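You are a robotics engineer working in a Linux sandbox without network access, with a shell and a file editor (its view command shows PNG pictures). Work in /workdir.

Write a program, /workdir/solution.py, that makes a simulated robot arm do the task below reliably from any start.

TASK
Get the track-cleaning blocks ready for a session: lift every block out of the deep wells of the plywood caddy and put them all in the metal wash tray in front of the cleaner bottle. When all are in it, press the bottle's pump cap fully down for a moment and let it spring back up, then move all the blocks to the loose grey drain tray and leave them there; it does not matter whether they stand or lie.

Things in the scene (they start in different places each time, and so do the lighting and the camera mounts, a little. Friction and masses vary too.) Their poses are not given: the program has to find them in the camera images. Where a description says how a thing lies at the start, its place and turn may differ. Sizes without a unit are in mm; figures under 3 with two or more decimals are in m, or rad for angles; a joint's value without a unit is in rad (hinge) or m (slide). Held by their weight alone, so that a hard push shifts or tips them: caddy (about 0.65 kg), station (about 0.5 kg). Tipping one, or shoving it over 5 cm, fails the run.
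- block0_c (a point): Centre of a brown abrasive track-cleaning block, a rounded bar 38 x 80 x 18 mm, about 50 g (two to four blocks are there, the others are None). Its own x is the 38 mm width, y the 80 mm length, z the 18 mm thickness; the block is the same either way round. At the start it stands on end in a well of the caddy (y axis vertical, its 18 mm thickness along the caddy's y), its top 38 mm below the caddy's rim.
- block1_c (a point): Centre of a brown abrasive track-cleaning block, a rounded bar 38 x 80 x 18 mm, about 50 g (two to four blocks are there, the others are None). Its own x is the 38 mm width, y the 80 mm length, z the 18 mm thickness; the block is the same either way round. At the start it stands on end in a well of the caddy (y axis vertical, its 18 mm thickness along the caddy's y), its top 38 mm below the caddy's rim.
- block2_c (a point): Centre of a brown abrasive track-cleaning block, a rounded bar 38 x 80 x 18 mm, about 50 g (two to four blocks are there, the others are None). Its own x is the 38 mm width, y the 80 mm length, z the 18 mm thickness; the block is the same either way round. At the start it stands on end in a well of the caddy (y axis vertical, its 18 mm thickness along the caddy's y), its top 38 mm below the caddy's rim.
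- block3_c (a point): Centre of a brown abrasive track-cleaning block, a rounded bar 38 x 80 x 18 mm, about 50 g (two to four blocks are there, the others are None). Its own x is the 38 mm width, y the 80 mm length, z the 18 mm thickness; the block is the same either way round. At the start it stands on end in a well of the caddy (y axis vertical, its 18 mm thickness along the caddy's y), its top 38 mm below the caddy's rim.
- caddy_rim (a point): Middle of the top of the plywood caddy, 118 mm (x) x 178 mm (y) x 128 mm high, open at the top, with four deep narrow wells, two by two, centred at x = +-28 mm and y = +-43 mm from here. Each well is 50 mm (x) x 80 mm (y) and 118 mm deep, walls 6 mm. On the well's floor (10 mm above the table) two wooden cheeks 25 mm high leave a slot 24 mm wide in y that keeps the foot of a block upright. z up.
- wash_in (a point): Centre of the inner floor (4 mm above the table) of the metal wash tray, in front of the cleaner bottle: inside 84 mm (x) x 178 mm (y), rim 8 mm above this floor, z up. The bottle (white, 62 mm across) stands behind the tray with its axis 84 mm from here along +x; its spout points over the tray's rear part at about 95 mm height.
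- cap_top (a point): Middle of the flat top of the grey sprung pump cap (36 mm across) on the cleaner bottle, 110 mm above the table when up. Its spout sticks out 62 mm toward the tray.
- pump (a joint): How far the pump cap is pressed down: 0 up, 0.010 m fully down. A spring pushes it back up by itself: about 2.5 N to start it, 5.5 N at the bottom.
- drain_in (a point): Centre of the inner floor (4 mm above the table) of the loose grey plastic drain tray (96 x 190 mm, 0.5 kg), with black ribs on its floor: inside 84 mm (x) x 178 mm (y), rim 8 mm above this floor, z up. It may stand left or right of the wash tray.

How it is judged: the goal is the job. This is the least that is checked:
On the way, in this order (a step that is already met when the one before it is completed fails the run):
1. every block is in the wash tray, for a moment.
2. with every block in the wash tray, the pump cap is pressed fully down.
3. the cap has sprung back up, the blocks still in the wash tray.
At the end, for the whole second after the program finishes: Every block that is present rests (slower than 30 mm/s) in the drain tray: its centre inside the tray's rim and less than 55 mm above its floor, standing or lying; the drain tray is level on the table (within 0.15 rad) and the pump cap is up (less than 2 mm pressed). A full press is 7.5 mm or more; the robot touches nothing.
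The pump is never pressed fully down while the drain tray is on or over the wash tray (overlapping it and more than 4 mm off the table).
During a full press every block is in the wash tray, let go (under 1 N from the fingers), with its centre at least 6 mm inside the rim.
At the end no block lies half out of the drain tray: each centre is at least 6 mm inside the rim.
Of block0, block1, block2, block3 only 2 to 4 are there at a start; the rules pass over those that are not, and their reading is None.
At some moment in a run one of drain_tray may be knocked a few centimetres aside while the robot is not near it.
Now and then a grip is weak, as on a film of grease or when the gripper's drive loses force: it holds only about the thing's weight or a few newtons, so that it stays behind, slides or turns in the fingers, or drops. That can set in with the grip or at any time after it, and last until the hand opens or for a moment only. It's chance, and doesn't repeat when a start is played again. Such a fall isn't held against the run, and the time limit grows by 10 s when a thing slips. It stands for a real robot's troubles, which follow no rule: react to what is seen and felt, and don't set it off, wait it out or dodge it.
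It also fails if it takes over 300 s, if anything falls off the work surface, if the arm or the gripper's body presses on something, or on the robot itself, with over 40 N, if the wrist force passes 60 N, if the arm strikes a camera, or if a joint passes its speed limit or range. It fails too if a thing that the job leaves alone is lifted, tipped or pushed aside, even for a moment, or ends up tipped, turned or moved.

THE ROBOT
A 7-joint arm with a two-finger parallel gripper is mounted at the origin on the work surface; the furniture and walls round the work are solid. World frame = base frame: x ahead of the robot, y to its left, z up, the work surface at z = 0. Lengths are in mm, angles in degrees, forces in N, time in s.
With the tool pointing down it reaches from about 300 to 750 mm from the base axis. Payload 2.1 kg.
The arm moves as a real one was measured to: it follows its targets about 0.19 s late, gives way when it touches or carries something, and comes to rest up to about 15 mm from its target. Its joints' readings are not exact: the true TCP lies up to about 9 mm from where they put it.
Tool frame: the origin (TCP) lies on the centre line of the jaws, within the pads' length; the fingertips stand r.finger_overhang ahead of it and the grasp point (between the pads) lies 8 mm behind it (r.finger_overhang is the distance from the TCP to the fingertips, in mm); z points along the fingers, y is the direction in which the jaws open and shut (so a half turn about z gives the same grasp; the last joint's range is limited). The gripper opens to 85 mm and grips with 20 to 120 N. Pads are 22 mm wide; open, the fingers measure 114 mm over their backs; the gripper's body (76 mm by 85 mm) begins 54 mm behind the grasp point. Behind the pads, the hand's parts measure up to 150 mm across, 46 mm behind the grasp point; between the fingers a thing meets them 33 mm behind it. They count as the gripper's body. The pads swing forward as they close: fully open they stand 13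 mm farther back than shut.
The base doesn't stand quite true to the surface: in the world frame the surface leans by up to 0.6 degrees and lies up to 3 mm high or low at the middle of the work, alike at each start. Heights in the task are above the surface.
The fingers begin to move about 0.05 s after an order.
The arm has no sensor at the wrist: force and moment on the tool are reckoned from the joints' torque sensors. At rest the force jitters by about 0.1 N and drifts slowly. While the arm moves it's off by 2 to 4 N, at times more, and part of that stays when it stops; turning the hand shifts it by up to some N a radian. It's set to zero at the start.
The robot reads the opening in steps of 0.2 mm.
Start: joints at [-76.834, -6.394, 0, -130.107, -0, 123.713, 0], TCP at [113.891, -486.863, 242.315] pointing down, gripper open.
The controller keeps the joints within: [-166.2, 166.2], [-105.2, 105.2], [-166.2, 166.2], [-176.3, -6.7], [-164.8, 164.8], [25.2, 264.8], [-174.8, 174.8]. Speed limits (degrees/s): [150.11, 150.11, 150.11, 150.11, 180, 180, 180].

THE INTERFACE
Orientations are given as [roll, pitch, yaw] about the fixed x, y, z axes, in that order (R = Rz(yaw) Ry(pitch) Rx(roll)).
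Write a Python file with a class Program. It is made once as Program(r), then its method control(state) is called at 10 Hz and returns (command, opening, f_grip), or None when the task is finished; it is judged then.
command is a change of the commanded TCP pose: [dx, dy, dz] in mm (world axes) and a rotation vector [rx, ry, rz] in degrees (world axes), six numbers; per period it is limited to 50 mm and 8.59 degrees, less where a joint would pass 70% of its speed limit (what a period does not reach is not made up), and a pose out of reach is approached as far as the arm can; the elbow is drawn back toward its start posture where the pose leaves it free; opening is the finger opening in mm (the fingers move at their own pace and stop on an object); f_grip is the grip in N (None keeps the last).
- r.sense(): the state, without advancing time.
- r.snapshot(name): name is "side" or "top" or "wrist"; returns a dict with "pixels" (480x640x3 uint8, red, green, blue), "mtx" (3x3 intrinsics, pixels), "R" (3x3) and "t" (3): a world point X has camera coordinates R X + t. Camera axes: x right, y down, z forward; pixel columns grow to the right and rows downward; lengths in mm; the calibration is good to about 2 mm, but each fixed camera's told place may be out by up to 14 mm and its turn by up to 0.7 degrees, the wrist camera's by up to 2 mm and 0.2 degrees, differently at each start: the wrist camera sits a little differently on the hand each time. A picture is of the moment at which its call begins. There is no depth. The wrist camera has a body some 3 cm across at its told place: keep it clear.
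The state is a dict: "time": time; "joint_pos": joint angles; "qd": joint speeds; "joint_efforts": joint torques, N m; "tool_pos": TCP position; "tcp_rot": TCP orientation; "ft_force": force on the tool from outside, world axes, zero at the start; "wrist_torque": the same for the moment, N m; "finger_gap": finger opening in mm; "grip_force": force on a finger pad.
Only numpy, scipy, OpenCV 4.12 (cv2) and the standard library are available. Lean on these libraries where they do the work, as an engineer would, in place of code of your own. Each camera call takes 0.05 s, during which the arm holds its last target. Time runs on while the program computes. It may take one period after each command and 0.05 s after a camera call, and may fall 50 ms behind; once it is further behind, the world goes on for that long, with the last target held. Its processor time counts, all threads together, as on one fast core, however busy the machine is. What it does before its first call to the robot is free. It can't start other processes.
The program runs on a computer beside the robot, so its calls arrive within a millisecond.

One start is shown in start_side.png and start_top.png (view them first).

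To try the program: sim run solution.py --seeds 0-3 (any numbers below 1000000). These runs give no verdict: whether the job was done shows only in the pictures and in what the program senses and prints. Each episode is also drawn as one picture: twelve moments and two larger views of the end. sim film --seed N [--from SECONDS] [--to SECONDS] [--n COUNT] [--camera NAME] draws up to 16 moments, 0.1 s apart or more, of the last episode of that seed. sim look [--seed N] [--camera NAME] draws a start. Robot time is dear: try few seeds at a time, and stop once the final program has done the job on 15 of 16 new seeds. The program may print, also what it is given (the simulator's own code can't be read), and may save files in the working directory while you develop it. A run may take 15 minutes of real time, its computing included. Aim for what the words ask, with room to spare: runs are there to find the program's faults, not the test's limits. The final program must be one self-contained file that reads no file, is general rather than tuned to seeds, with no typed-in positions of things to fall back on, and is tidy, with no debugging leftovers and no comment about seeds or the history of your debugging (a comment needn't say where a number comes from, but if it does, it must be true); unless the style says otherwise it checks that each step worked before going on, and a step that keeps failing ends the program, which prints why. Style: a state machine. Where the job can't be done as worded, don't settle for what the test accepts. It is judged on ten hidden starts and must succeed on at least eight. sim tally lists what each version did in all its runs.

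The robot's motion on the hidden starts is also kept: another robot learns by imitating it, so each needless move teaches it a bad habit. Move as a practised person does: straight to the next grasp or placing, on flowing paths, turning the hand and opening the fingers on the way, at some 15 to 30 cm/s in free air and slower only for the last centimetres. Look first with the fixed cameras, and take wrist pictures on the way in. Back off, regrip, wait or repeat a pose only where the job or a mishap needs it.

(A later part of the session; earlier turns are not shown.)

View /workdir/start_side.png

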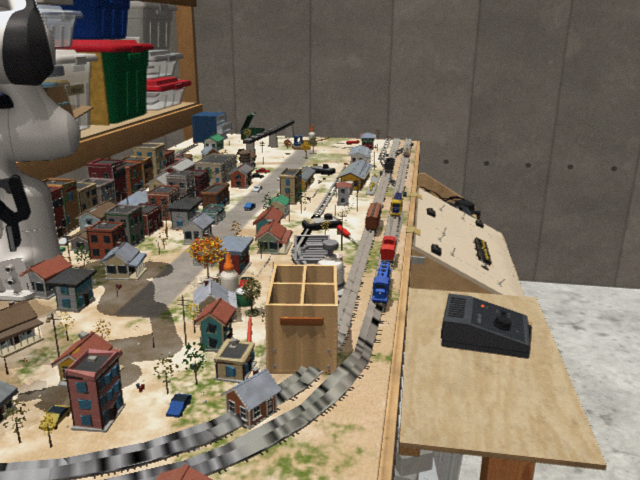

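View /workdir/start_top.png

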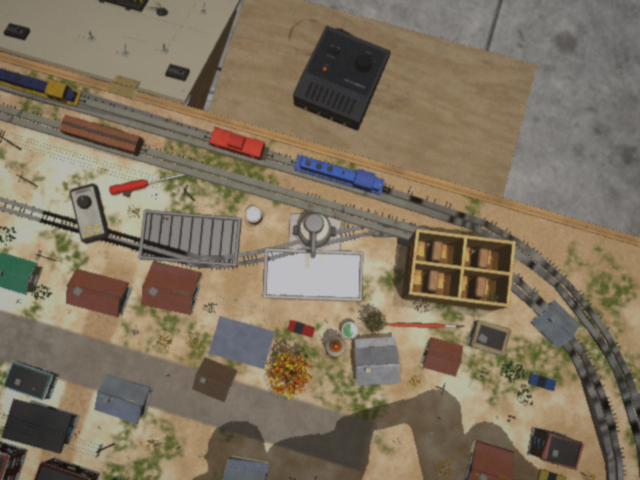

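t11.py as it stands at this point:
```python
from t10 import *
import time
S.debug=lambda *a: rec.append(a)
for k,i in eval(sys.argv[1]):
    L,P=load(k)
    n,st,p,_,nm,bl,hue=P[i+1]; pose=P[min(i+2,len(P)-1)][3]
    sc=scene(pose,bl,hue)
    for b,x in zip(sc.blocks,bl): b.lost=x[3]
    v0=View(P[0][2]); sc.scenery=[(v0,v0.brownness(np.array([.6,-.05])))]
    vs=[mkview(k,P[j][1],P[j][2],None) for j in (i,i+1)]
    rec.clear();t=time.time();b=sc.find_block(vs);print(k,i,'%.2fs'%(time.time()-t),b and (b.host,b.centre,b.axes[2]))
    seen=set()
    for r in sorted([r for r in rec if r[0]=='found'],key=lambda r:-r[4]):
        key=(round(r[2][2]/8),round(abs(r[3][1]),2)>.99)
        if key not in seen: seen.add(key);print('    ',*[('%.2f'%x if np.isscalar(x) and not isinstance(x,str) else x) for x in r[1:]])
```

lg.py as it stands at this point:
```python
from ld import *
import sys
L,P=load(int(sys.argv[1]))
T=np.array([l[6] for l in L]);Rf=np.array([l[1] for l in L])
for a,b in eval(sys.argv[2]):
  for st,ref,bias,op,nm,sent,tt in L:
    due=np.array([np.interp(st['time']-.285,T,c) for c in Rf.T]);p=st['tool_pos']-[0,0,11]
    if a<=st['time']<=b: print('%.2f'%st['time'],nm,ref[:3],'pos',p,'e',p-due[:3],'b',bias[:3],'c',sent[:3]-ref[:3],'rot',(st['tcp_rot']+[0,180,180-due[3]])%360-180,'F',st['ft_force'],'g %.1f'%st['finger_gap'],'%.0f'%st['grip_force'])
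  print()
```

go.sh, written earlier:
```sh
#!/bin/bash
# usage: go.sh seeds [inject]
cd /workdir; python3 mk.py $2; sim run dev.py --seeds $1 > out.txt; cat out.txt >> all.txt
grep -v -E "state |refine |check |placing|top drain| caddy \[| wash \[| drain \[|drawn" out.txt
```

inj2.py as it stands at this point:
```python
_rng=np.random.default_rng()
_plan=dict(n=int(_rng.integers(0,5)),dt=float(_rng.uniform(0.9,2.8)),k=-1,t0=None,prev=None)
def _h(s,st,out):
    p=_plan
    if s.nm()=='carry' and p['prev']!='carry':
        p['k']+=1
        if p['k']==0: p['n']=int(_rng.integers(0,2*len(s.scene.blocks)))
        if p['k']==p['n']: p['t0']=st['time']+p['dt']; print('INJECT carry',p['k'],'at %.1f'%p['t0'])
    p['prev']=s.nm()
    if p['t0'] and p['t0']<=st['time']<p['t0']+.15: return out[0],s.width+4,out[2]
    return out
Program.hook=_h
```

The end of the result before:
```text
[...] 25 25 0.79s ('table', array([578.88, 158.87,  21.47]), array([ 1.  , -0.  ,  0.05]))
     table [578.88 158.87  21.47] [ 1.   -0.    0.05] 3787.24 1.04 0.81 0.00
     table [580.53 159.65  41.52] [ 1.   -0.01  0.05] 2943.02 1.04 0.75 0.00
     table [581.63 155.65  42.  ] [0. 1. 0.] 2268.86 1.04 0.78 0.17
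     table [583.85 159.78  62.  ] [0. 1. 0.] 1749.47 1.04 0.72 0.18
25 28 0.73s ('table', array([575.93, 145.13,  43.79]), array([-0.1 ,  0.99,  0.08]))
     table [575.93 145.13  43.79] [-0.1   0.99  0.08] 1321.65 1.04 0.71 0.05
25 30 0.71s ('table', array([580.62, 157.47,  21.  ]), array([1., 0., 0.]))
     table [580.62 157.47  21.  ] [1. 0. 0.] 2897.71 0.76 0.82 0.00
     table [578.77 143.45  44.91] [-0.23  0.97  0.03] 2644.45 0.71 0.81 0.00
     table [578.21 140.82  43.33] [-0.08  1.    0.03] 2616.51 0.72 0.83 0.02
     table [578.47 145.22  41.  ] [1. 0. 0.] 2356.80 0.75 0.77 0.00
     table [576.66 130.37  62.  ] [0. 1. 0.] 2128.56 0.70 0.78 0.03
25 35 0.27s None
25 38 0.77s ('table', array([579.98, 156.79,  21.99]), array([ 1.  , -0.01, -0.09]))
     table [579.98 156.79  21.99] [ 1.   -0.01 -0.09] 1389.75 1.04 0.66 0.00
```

```bash
cd /workdir && export OMP_NUM_THREADS=1 OPENBLAS_NUM_THREADS=1; python3 t11.py "[(18,32),(19,11),(19,14),(20,10),(24,15),(24,22),(26,5),(28,12),(28,15)]" | cut -c1-130; grep -n "adopted" out.txt | tail -5
cat > inj3.py <<'E'
_rng=np.random.default_rng()
_plan=dict(k=-1,t0=None,prev=None,left=2,z=None)
def _h(s,st,out):
    # drops during the lift out of a well
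    p=_plan
    if s.nm()=='carry' and p['prev']!='carry':
        p['z']=None
        if p['left'] and not s.pumped and st['tool_pos'][2]>85: p['z']=st['tool_pos'][2]+float(_rng.uniform(15,75))
    p['prev']=s.nm()
    if p['z'] and st['tool_pos'][2]>p['z'] and s.nm()=='carry':
        p['z']=None;p['t0']=st['time'];p['left']-=1;print('INJECT at %.1f'%p['t0'],st['tool_pos'][2])
    if p['t0'] and p['t0']<=st['time']<p['t0']+.15: return out[0],s.width+4,out[2]
    return out
Program.hook=_h
E
./go.sh 9,11,14 inj3.py
```

```text
18 32 0.76s ('table', array([560.64,  52.62,  11.  ]), array([0., 0., 1.]))
     table [560.64  52.62  11.  ] [0. 0. 1.] 10449.92 0.97 1.00 0.02
     table [559.29  42.93  31.  ] [0. 0. 1.] 9777.01 0.94 0.98 0.01
19 11 0.76s ('table', array([773.65,  30.43,  11.  ]), array([0., 0., 1.]))
     table [773.65  30.43  11.  ] [0. 0. 1.] 2704.60 0.54 0.93 0.18
     table [750.76  31.34  43.69] [-0.08  0.98 -0.19] 2699.53 0.53 0.89 0.12
     table [769.65  30.43  14.97] [ 0.21 -0.02  0.98] 2658.90 0.54 0.92 0.17
     table [752.76  30.34  42.  ] [0. 1. 0.] 2534.46 0.52 0.95 0.14
     table [735.58  33.29  64.2 ] [-0.12  0.97 -0.19] 2488.63 0.55 0.83 0.10
     table [739.58  31.29  62.  ] [0. 1. 0.] 2448.92 0.52 0.90 0.10
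     table [758.47  28.37  31.  ] [0. 0. 1.] 2402.59 0.53 0.88 0.17
     table [759.56  27.4   21.  ] [1. 0. 0.] 2045.21 0.52 0.97 0.17
19 14 0.75s ('table', array([771.54, -19.27,  17.25]), array([ 0.17, -0.1 ,  0.98]))
     table [771.54 -19.27  17.25] [ 0.17 -0.1   0.98] 2540.23 0.61 0.85 0.17
     table [779.54 -19.27  11.  ] [0. 0. 1.] 2481.12 0.59 0.87 0.18
     table [761.41 -18.31  42.  ] [0. 1. 0.] 2476.06 0.54 0.91 0.11
     table [742.42 -18.33  64.37] [-0.14  0.98 -0.13] 2308.83 0.56 0.83 0.10
     table [746.42 -20.33  62.  ] [0. 1. 0.] 2302.74 0.54 0.87 0.10
     table [758.55 -19.29  35.76] [ 0.18 -0.05  0.98] 2274.23 0.63 0.81 0.16
20 10 0.80s ('caddy', array([-24. ,  41.5,  50. ]), array([0., 1., 0.]))
     caddy [-24.   41.5  50. ] [0. 1. 0.] 3875.35 1.04 0.91 0.00
     caddy [-2.64 42.69 54.  ] [1. 0. 0.] 2425.72 0.69 0.78 0.00
     caddy [-24.37  41.81  75.  ] [0. 1. 0.] 2334.47 1.04 0.74 0.00
24 15 0.76s ('caddy', array([-30. ,  41.5,  50. ]), array([0., 1., 0.]))
     caddy [-30.   41.5  50. ] [0. 1. 0.] 3964.67 1.01 0.93 0.00
     caddy [-30.38  42.01  75.  ] [0. 1. 0.] 2417.77 1.02 0.75 0.00
     caddy [-33.29  42.77  54.  ] [1. 0. 0.] 1838.90 0.71 0.70 0.03
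24 22 0.64s ('wash', array([-6.07, 30.69, 41.83]), array([0., 1., 0.]))
     wash [-6.07 30.69 41.83] [0. 1. 0.] 3985.50 1.04 0.96 0.00
     table [535.27 -21.02  62.  ] [0. 1. 0.] 2798.85 1.04 0.82 0.00
26 5 0.66s ('table', array([656.32,   3.62,  11.  ]), array([0., 0., 1.]))
     table [656.32   3.62  11.  ] [0. 0. 1.] 9187.77 1.02 0.97 0.00
     table [653.57   6.01  31.  ] [0. 0. 1.] 7576.63 1.02 0.90 0.00
     table [653.45   5.11  21.  ] [1. 0. 0.] 4248.12 1.04 0.95 0.27
     table [649.55   7.4   41.  ] [1. 0. 0.] 3795.60 1.04 0.91 0.27
     table [643.24  10.04  62.  ] [0. 1. 0.] 2483.02 1.04 0.96 0.44
28 12 0.72s ('table', array([476.6 , -51.61,  21.  ]), array([1., 0., 0.]))
     table [476.6  -51.61  21.  ] [1. 0. 0.] 2470.93 0.33 0.98 0.00
     table [496.92 -45.79  42.  ] [0. 1. 0.] 2044.18 0.61 0.84 0.00
     table [476.79 -46.95  41.  ] [1. 0. 0.] 1905.98 0.30 0.92 0.02
     table [497.8  -44.89  62.  ] [0. 1. 0.] 1498.30 0.57 0.77 0.01
     table [474.13 -44.56  11.  ] [0. 0. 1.] 1313.69 0.32 0.68 0.00
28 15 0.76s ('table', array([478.32, -52.54,  21.  ]), array([1., 0., 0.]))
     table [478.32 -52.54  21.  ] [1. 0. 0.] 5071.81 1.04 0.90 0.00
     table [478.68 -52.12  41.  ] [1. 0. 0.] 3818.96 1.04 0.80 0.00
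     table [492.59 -48.22  42.  ] [0. 1. 0.] 2015.89 1.04 0.80 0.13
     table [487.01 -50.94  62.  ] [0. 1. 0.] 1420.28 1.04 0.72 0.17
211:      9.3 adopted table [656.45   2.77  11.  ] [0. 0. 1.]
406:      24.5 adopted table [579.02 154.26  45.44] [ 0.43  0.9  -0.04]
559:      22.4 adopted caddy [-29.   42.5  50. ] [0. 1. 0.]
595:      30.8 adopted wash [-6.6  31.08 41.83] [0. 1. 0.]
911:      19.7 adopted table [478.32 -52.04  21.  ] [1. 0. 0.]
seed 9: ran (78.01 s, 0.46 s of it while the program computed)
  peaks (forces smoothed over 0.04 s; joint_speed as a share of its limit): {'wrist_N': 11.34, 'joint_speed': 0.44}
  printed:
    record 29
      0.1 [ 0.63 -0.04  0.63 -0.04  0.63 -0.04  0.63 -0.05] 4
      5.0 grip [ 1.3  -1.97 -8.19 -0.43] 15.94
    INJECT at 5.7 185.09838441642543
    6.0 s: the block slipped out of the fingers
      8.3 adopted caddy [22.  49.5 50. ] [0.   0.97 0.24]
    9.6 s: a block leans in its well
      13.8 grip [ 1.17 -1.9  -7.79 -0.08] 15.94
    INJECT at 14.4 162.7982899155212
    14.8 s: the block slipped out of the fingers
      17.0 adopted caddy [-34.   49.5  50. ] [0.   0.97 0.24]
    18.4 s: a block leans in its well
      22.0 grip [ 1.39 -1.66 -7.76  0.05] 15.94
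      29.5 grip [ 1.64 -0.02 -7.85  0.28] 15.94
      36.9 grip [ 2.45 -0.14 -7.19  0.32] 15.94
      44.6 grip [ 1.82 -0.48 -7.64  0.28] 15.94
      50.8 press True 11.17 [ -1.2    1.22 -11.17   0.08]
      53.1 grip [-0.03 -0.26 -3.07 -0.46] 16.77
      59.2 grip [ 0.53  0.27 -2.22 -0.15] 16.35
      65.6 grip [ 0.47  0.16 -3.09 -0.11] 16.56
      71.8 grip [ 0.96  0.42 -1.88 -0.05] 16.77
    Done: all 4 blocks are washed and in the drain tray.
seed 11: ran (70.76 s, 0.41 s of it while the program computed)
  peaks (forces smoothed over 0.04 s; joint_speed as a share of its limit): {'wrist_N': 14.62, 'joint_speed': 0.39}
  printed:
    record 31
      0.1 [ 0.6  -0.02  0.6  -0.    0.6  -0.01  0.61 -0.02] 4
      5.6 grip [ 2.19 -0.85 -6.04 -0.24] 15.94
    INJECT at 6.2 158.7822045295306
    6.6 s: the block slipped out of the fingers
      8.9 adopted caddy [-30.  -41.5  50. ] [0. 1. 0.]
      11.5 grip [ 2.38 -0.1  -5.33 -0.14] 15.94
    INJECT at 12.0 137.5083592869966
    12.4 s: the block slipped out of the fingers
      14.6 adopted caddy [-34. -43.  50.] [0. 1. 0.]
      17.1 grip [ 2.22 -0.45 -5.49 -0.03] 15.94
      24.1 grip [ 2.   -0.33 -5.73  0.01] 15.94
      31.3 grip [ 2.2   0.09 -5.62 -0.4 ] 15.94
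      38.7 grip [ 1.85  0.15 -5.97 -0.29] 15.94
      44.8 press True 7.68 [-0.77  0.97 -7.68 -0.03]
      46.8 grip [-1.16  0.99 -2.43 -0.  ] 16.56
      52.5 grip [ 0.3  -0.63 -1.45  0.07] 16.56
      58.4 grip [ 0.18 -0.64 -4.54  0.01] 16.77
      64.6 grip [ 0.06 -0.86 -6.02 -0.04] 16.97
    Done: all 4 blocks are washed and in the drain tray.
seed 14: ran (47.39 s, 0.44 s of it while the program computed)
  peaks (forces smoothed over 0.04 s; joint_speed as a share of its limit): {'wrist_N': 14.66, 'joint_speed': 0.42}
  printed:
    record 30
      0.1 [ 0.64 -0.03  0.64 -0.03  0.86 -0.21  0.75 -0.16] 2
      4.7 grip [ 1.19 -1.87 -7.72  0.14] 15.94
    INJECT at 5.2 139.98730350075962
    5.6 s: the block slipped out of the fingers
      7.9 adopted caddy [-30.   44.5  50. ] [0. 1. 0.]
      10.5 grip [ 0.9  -0.69 -8.1   0.36] 15.94
    INJECT at 11.0 140.51025496050607
    11.4 s: the block slipped out of the fingers
      13.7 adopted caddy [-28.  35.  50.] [ 0.    0.97 -0.24]
    15.0 s: a block leans in its well
      18.8 grip [ 1.82 -0.72 -8.05 -0.07] 15.94
      26.4 grip [ 2.49 -0.01 -7.59  0.17] 15.94
      33.2 press True 11.25 [ -0.75  -0.15 -11.25   0.12]
      35.2 grip [-0.96 -0.37 -1.07  0.08] 16.35
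      41.4 grip [ 0.8   0.2  -4.95 -0.1 ] 16.77
    Done: all 2 blocks are washed and in the drain tray.
3 run
```

```bash
cd /workdir && export OMP_NUM_THREADS=1 OPENBLAS_NUM_THREADS=1; python3 lg.py 31 "[(43.2,45.5)]" | sed 's/ e \[.*F/ F/'; sed -i 's/_rng.uniform(0.9,2.8)/_rng.uniform(0.9,2.3)/' inj2.py; ./go.sh 16,20-22 inj2.py
```

```text
43.26 pump [649.8 -67.2 122.3] pos [643.  -68.5 148.2] F [ 2.1 -0.3  2.1] g 0.0 0
43.36 pump [649.9 -67.1 116.1] pos [645.9 -71.  138.8] F [ 1.6 -0.9  1.8] g 0.0 0
43.46 pump [649.9 -67.1 113.1] pos [648.3 -70.6 128.1] F [ 1.2 -0.7  0.2] g 0.0 0
43.56 pump [650.  -67.1 110.1] pos [649.6 -68.8 120.1] F [ 0.5 -0.   1.1] g 0.0 0
43.66 pump [650.  -67.1 107.1] pos [649.5 -67.1 114.3] F [0.9 0.6 0.4] g 0.0 0
43.76 pump [650.  -67.1 104.1] pos [649.  -66.2 110.3] F [1.  0.3 0.9] g 0.0 0
43.86 pump [650.  -67.1 101.1] pos [648.8 -66.2 107.6] F [0.6 1.6 3.7] g 0.0 1
43.96 pump [650.  -67.1  98.1] pos [648.8 -66.2 106.8] F [0.5 1.4 4.1] g 0.0 1
44.06 pump [650.  -67.1  95.1] pos [648.8 -66.2 106. ] F [0.3 1.7 4.4] g -0.0 2
44.16 pump [650.  -67.1  92.1] pos [648.8 -66.1 104.4] F [0.2 1.1 5. ] g -0.0 2
44.26 pump [650.  -67.1  89.1] pos [648.8 -66.1 102.2] F [-0.4  0.1  6.1] g -0.0 2
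44.36 pump [650.  -67.1  86.1] pos [648.7 -66.1 100. ] F [-0.9  0.   6.4] g 0.0 2
44.46 pump [650.  -67.1  83.1] pos [648.9 -66.1  98.7] F [-0.5 -0.1  7.4] g 0.0 3
44.56 pump [650.  -67.1  80.1] pos [649.  -66.1  98.6] F [-2.4  0.1 10.8] g 0.0 5
44.66 pump [650.  -67.1  80.1] pos [649.  -66.1  98.6] F [-2.7  0.4 13.4] g 0.0 6
44.76 reach [649.2 -66.1 105.5] pos [649.2 -66.1  98.5] F [-2.6  0.5 15.1] g 0.0 7
44.86 reach [648.6 -66.6 117.3] pos [649.6 -66.1  98.7] F [-1.4 -0.3  9.1] g 0.0 4
44.96 reach [641.6 -72.4 125.4] pos [649.7 -66.  101.3] F [ 0.3 -1.1  2.6] g 0.0 2
45.06 reach [627.2 -84.4 130.2] pos [649.4 -66.1 110.5] F [ 1.9  1.1 -0.1] g 0.0 0
45.16 reach [ 597.3 -108.8  128.6] pos [644.9 -67.  119.2] F [1.9 0.8 0.8] g 6.0 0
45.31 reach [ 582.3 -121.   122.7] pos [629.3 -76.1 124.9] F [ 1.9  0.6 -0.4] g 28.4 0
45.41 reach [ 571.  -130.2  113.9] pos [613.7 -88.2 126. ] F [3.2 1.5 1.9] g 32.1 0

seed 16: ran (50.95 s, 0.55 s of it while the program computed)
  peaks (forces smoothed over 0.04 s; joint_speed as a share of its limit): {'wrist_N': 12.72, 'joint_speed': 0.54}
  printed:
    record 32
      0.1 [ 0.86 -0.24  0.63 -0.06  0.85 -0.23  0.62 -0.05] 2
      4.5 grip [ 0.68 -1.83 -8.19  0.07] 15.94
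      11.9 grip [ 1.93 -0.11 -8.39  0.25] 15.94
    12.3 s: the block slipped out of the fingers
      14.9 adopted caddy [28. 43. 50.] [0. 1. 0.]
      17.6 grip [ 0.86  0.36 -8.76 -0.27] 15.94
    INJECT carry 2 at 19.7
    20.1 s: the block slipped out of the fingers
      22.9 adopted table [487.17 -59.6   21.  ] [1. 0. 0.]
      25.6 grip [ 2.18 -1.34 -1.59 -0.08] 16.77
      34.0 press True 11.57 [  0.21  -1.81 -11.57   0.35]
      36.2 grip [-0.23  0.32 -4.62 -0.16] 16.77
      43.8 grip [-0.12 -0.04 -3.53  0.05] 16.77
    Done: all 2 blocks are washed and in the drain tray.
seed 20: ran (47.84 s, 0.34 s of it while the program computed)
  peaks (forces smoothed over 0.04 s; joint_speed as a share of its limit): {'wrist_N': 12.85, 'joint_speed': 0.39}
  printed:
    record 33
      0.2 [ 0.6  -0.06  0.59 -0.05  0.6  -0.05  0.67 -0.16] 3
      4.8 grip [ 0.9  -2.43 -7.23  0.16] 15.94
      12.2 grip [ 2.21 -0.07 -6.92  0.21] 15.94
      19.9 grip [ 2.11  0.1  -7.51  0.31] 15.94
      25.9 press True 11.00 [ -1.07   0.19 -11.     0.03]
      28.2 grip [-0.13 -0.42 -4.34 -0.18] 16.56
      34.4 grip [ 0.72  0.35 -3.94 -0.15] 16.56
    INJECT carry 4 at 36.0
    36.4 s: the block slipped out of the fingers
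      38.8 adopted drain [-21.75  20.54  11.48] [0. 0. 1.]
      41.7 grip [ 0.55  0.46 -3.98 -0.03] 16.77
    Done: all 3 blocks are washed and in the drain tray.
seed 21: ran (74.02 s, 0.62 s of it while the program computed)
  peaks (forces smoothed over 0.04 s; joint_speed as a share of its limit): {'wrist_N': 25.69, 'joint_speed': 0.49}
  printed:
    record 35
      0.1 [ 0.58 -0.02  0.58 -0.03  0.58 -0.03  0.58 -0.03] 4
      5.8 grip [ 1.75 -0.78 -7.73 -0.44] 15.94
      12.9 grip [ 2.88 -0.21 -7.68 -0.4 ] 15.94
      20.1 grip [ 2.1   0.   -7.59 -0.27] 15.94
      27.4 grip [ 1.74 -0.08 -7.19 -0.15] 15.94
      33.7 press True 9.20 [-1.15  0.44 -9.2   0.15]
      35.8 grip [ 1.05 -0.32  6.82  0.26] 15.73
      41.8 grip [ 0.41 -0.82 -3.69  0.09] 16.56
    43.5 s: a block has moved in the drain tray
      45.8 adopted table [ 534.37 -479.44   11.  ] [0. 0. 1.]
    INJECT carry 6 at 46.9
      50.4 grip [ 0.14 -1.28  0.73  0.04] 16.15
      57.3 grip [ 0.48 -2.08 -3.11 -0.05] 16.77
      64.5 grip [-0.56 -2.49 -1.47  0.43] 37.05
    69.0 s: a block has moved in the drain tray
    69.0 s: a block has moved in the drain tray
      71.3 adopted drain [ 6.58 61.28  9.87] [0. 0. 1.]
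      71.4 adopted drain [ 9.19 18.87 40.87] [0. 1. 0.]
    Done: all 4 blocks are washed and in the drain tray.
seed 22: ran (85.77 s, 2.02 s of it while the program computed)
  peaks (forces smoothed over 0.04 s; joint_speed as a share of its limit): {'wrist_N': 26.12, 'joint_speed': 0.52}
  printed:
    record 34
      0.5 [ 0.66 -0.03  0.66 -0.03  0.67 -0.03  0.66 -0.04] 4
      5.1 grip [ 1.01 -1.82 -6.96 -0.35] 15.94
    INJECT carry 0 at 6.2
    6.6 s: the block slipped out of the fingers
      8.8 adopted wash [ -6.48 -54.75  11.  ] [0. 0. 1.]
      11.8 grip [ 2.03 -0.28 -6.57  0.27] 15.94
      19.4 grip [ 2.39 -0.31 -6.42  0.07] 15.94
      26.8 grip [ 2.11 -0.41 -6.46  0.09] 15.94
      35.4 press True 10.51 [  0.65  -2.05 -10.51   0.36]
      37.5 grip [ 0.06  0.58 -3.17 -0.19] 16.56
      44.1 grip [ 0.48  0.45 -3.59 -0.03] 16.77
      51.1 grip [ 4.03  7.66 23.42  0.41] 0.00
    51.1 s: the fingers missed the block
      54.1 adopted wash [ 20.52 -25.36  42.73] [0. 1. 0.]
      56.6 grip [ 0.61  4.43  1.47 -0.03] 36.64
    58.3 s: a block has moved in the drain tray
    58.3 s: a block has moved in the drain tray
      60.7 adopted table [688.78 155.63  31.  ] [0. 0. 1.]
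      60.9 adopted table [724.95 131.71  21.  ] [1. 0. 0.]
    61.9 s: the block met something on its way
    64.2 s: a block is not where it was
      66.9 adopted table [693.21 291.9   11.  ] [0. 0. 1.]
      67.0 adopted drain [ -2.93 -20.39  11.8 ] [0. 0. 1.]
      67.2 adopted drain [29.19 48.17 42.8 ] [0. 1. 0.]
      69.9 grip [ 1.33  2.28 28.47 -1.09] 37.26
    78.2 s: a block is not where it was
      80.9 adopted table [584.88 133.09  11.  ] [0. 0. 1.]
      84.4 grip [ 2.45  1.29  1.09 -0.2 ] 36.23
    Stopped: no room for the block in the drain tray
4 run
```

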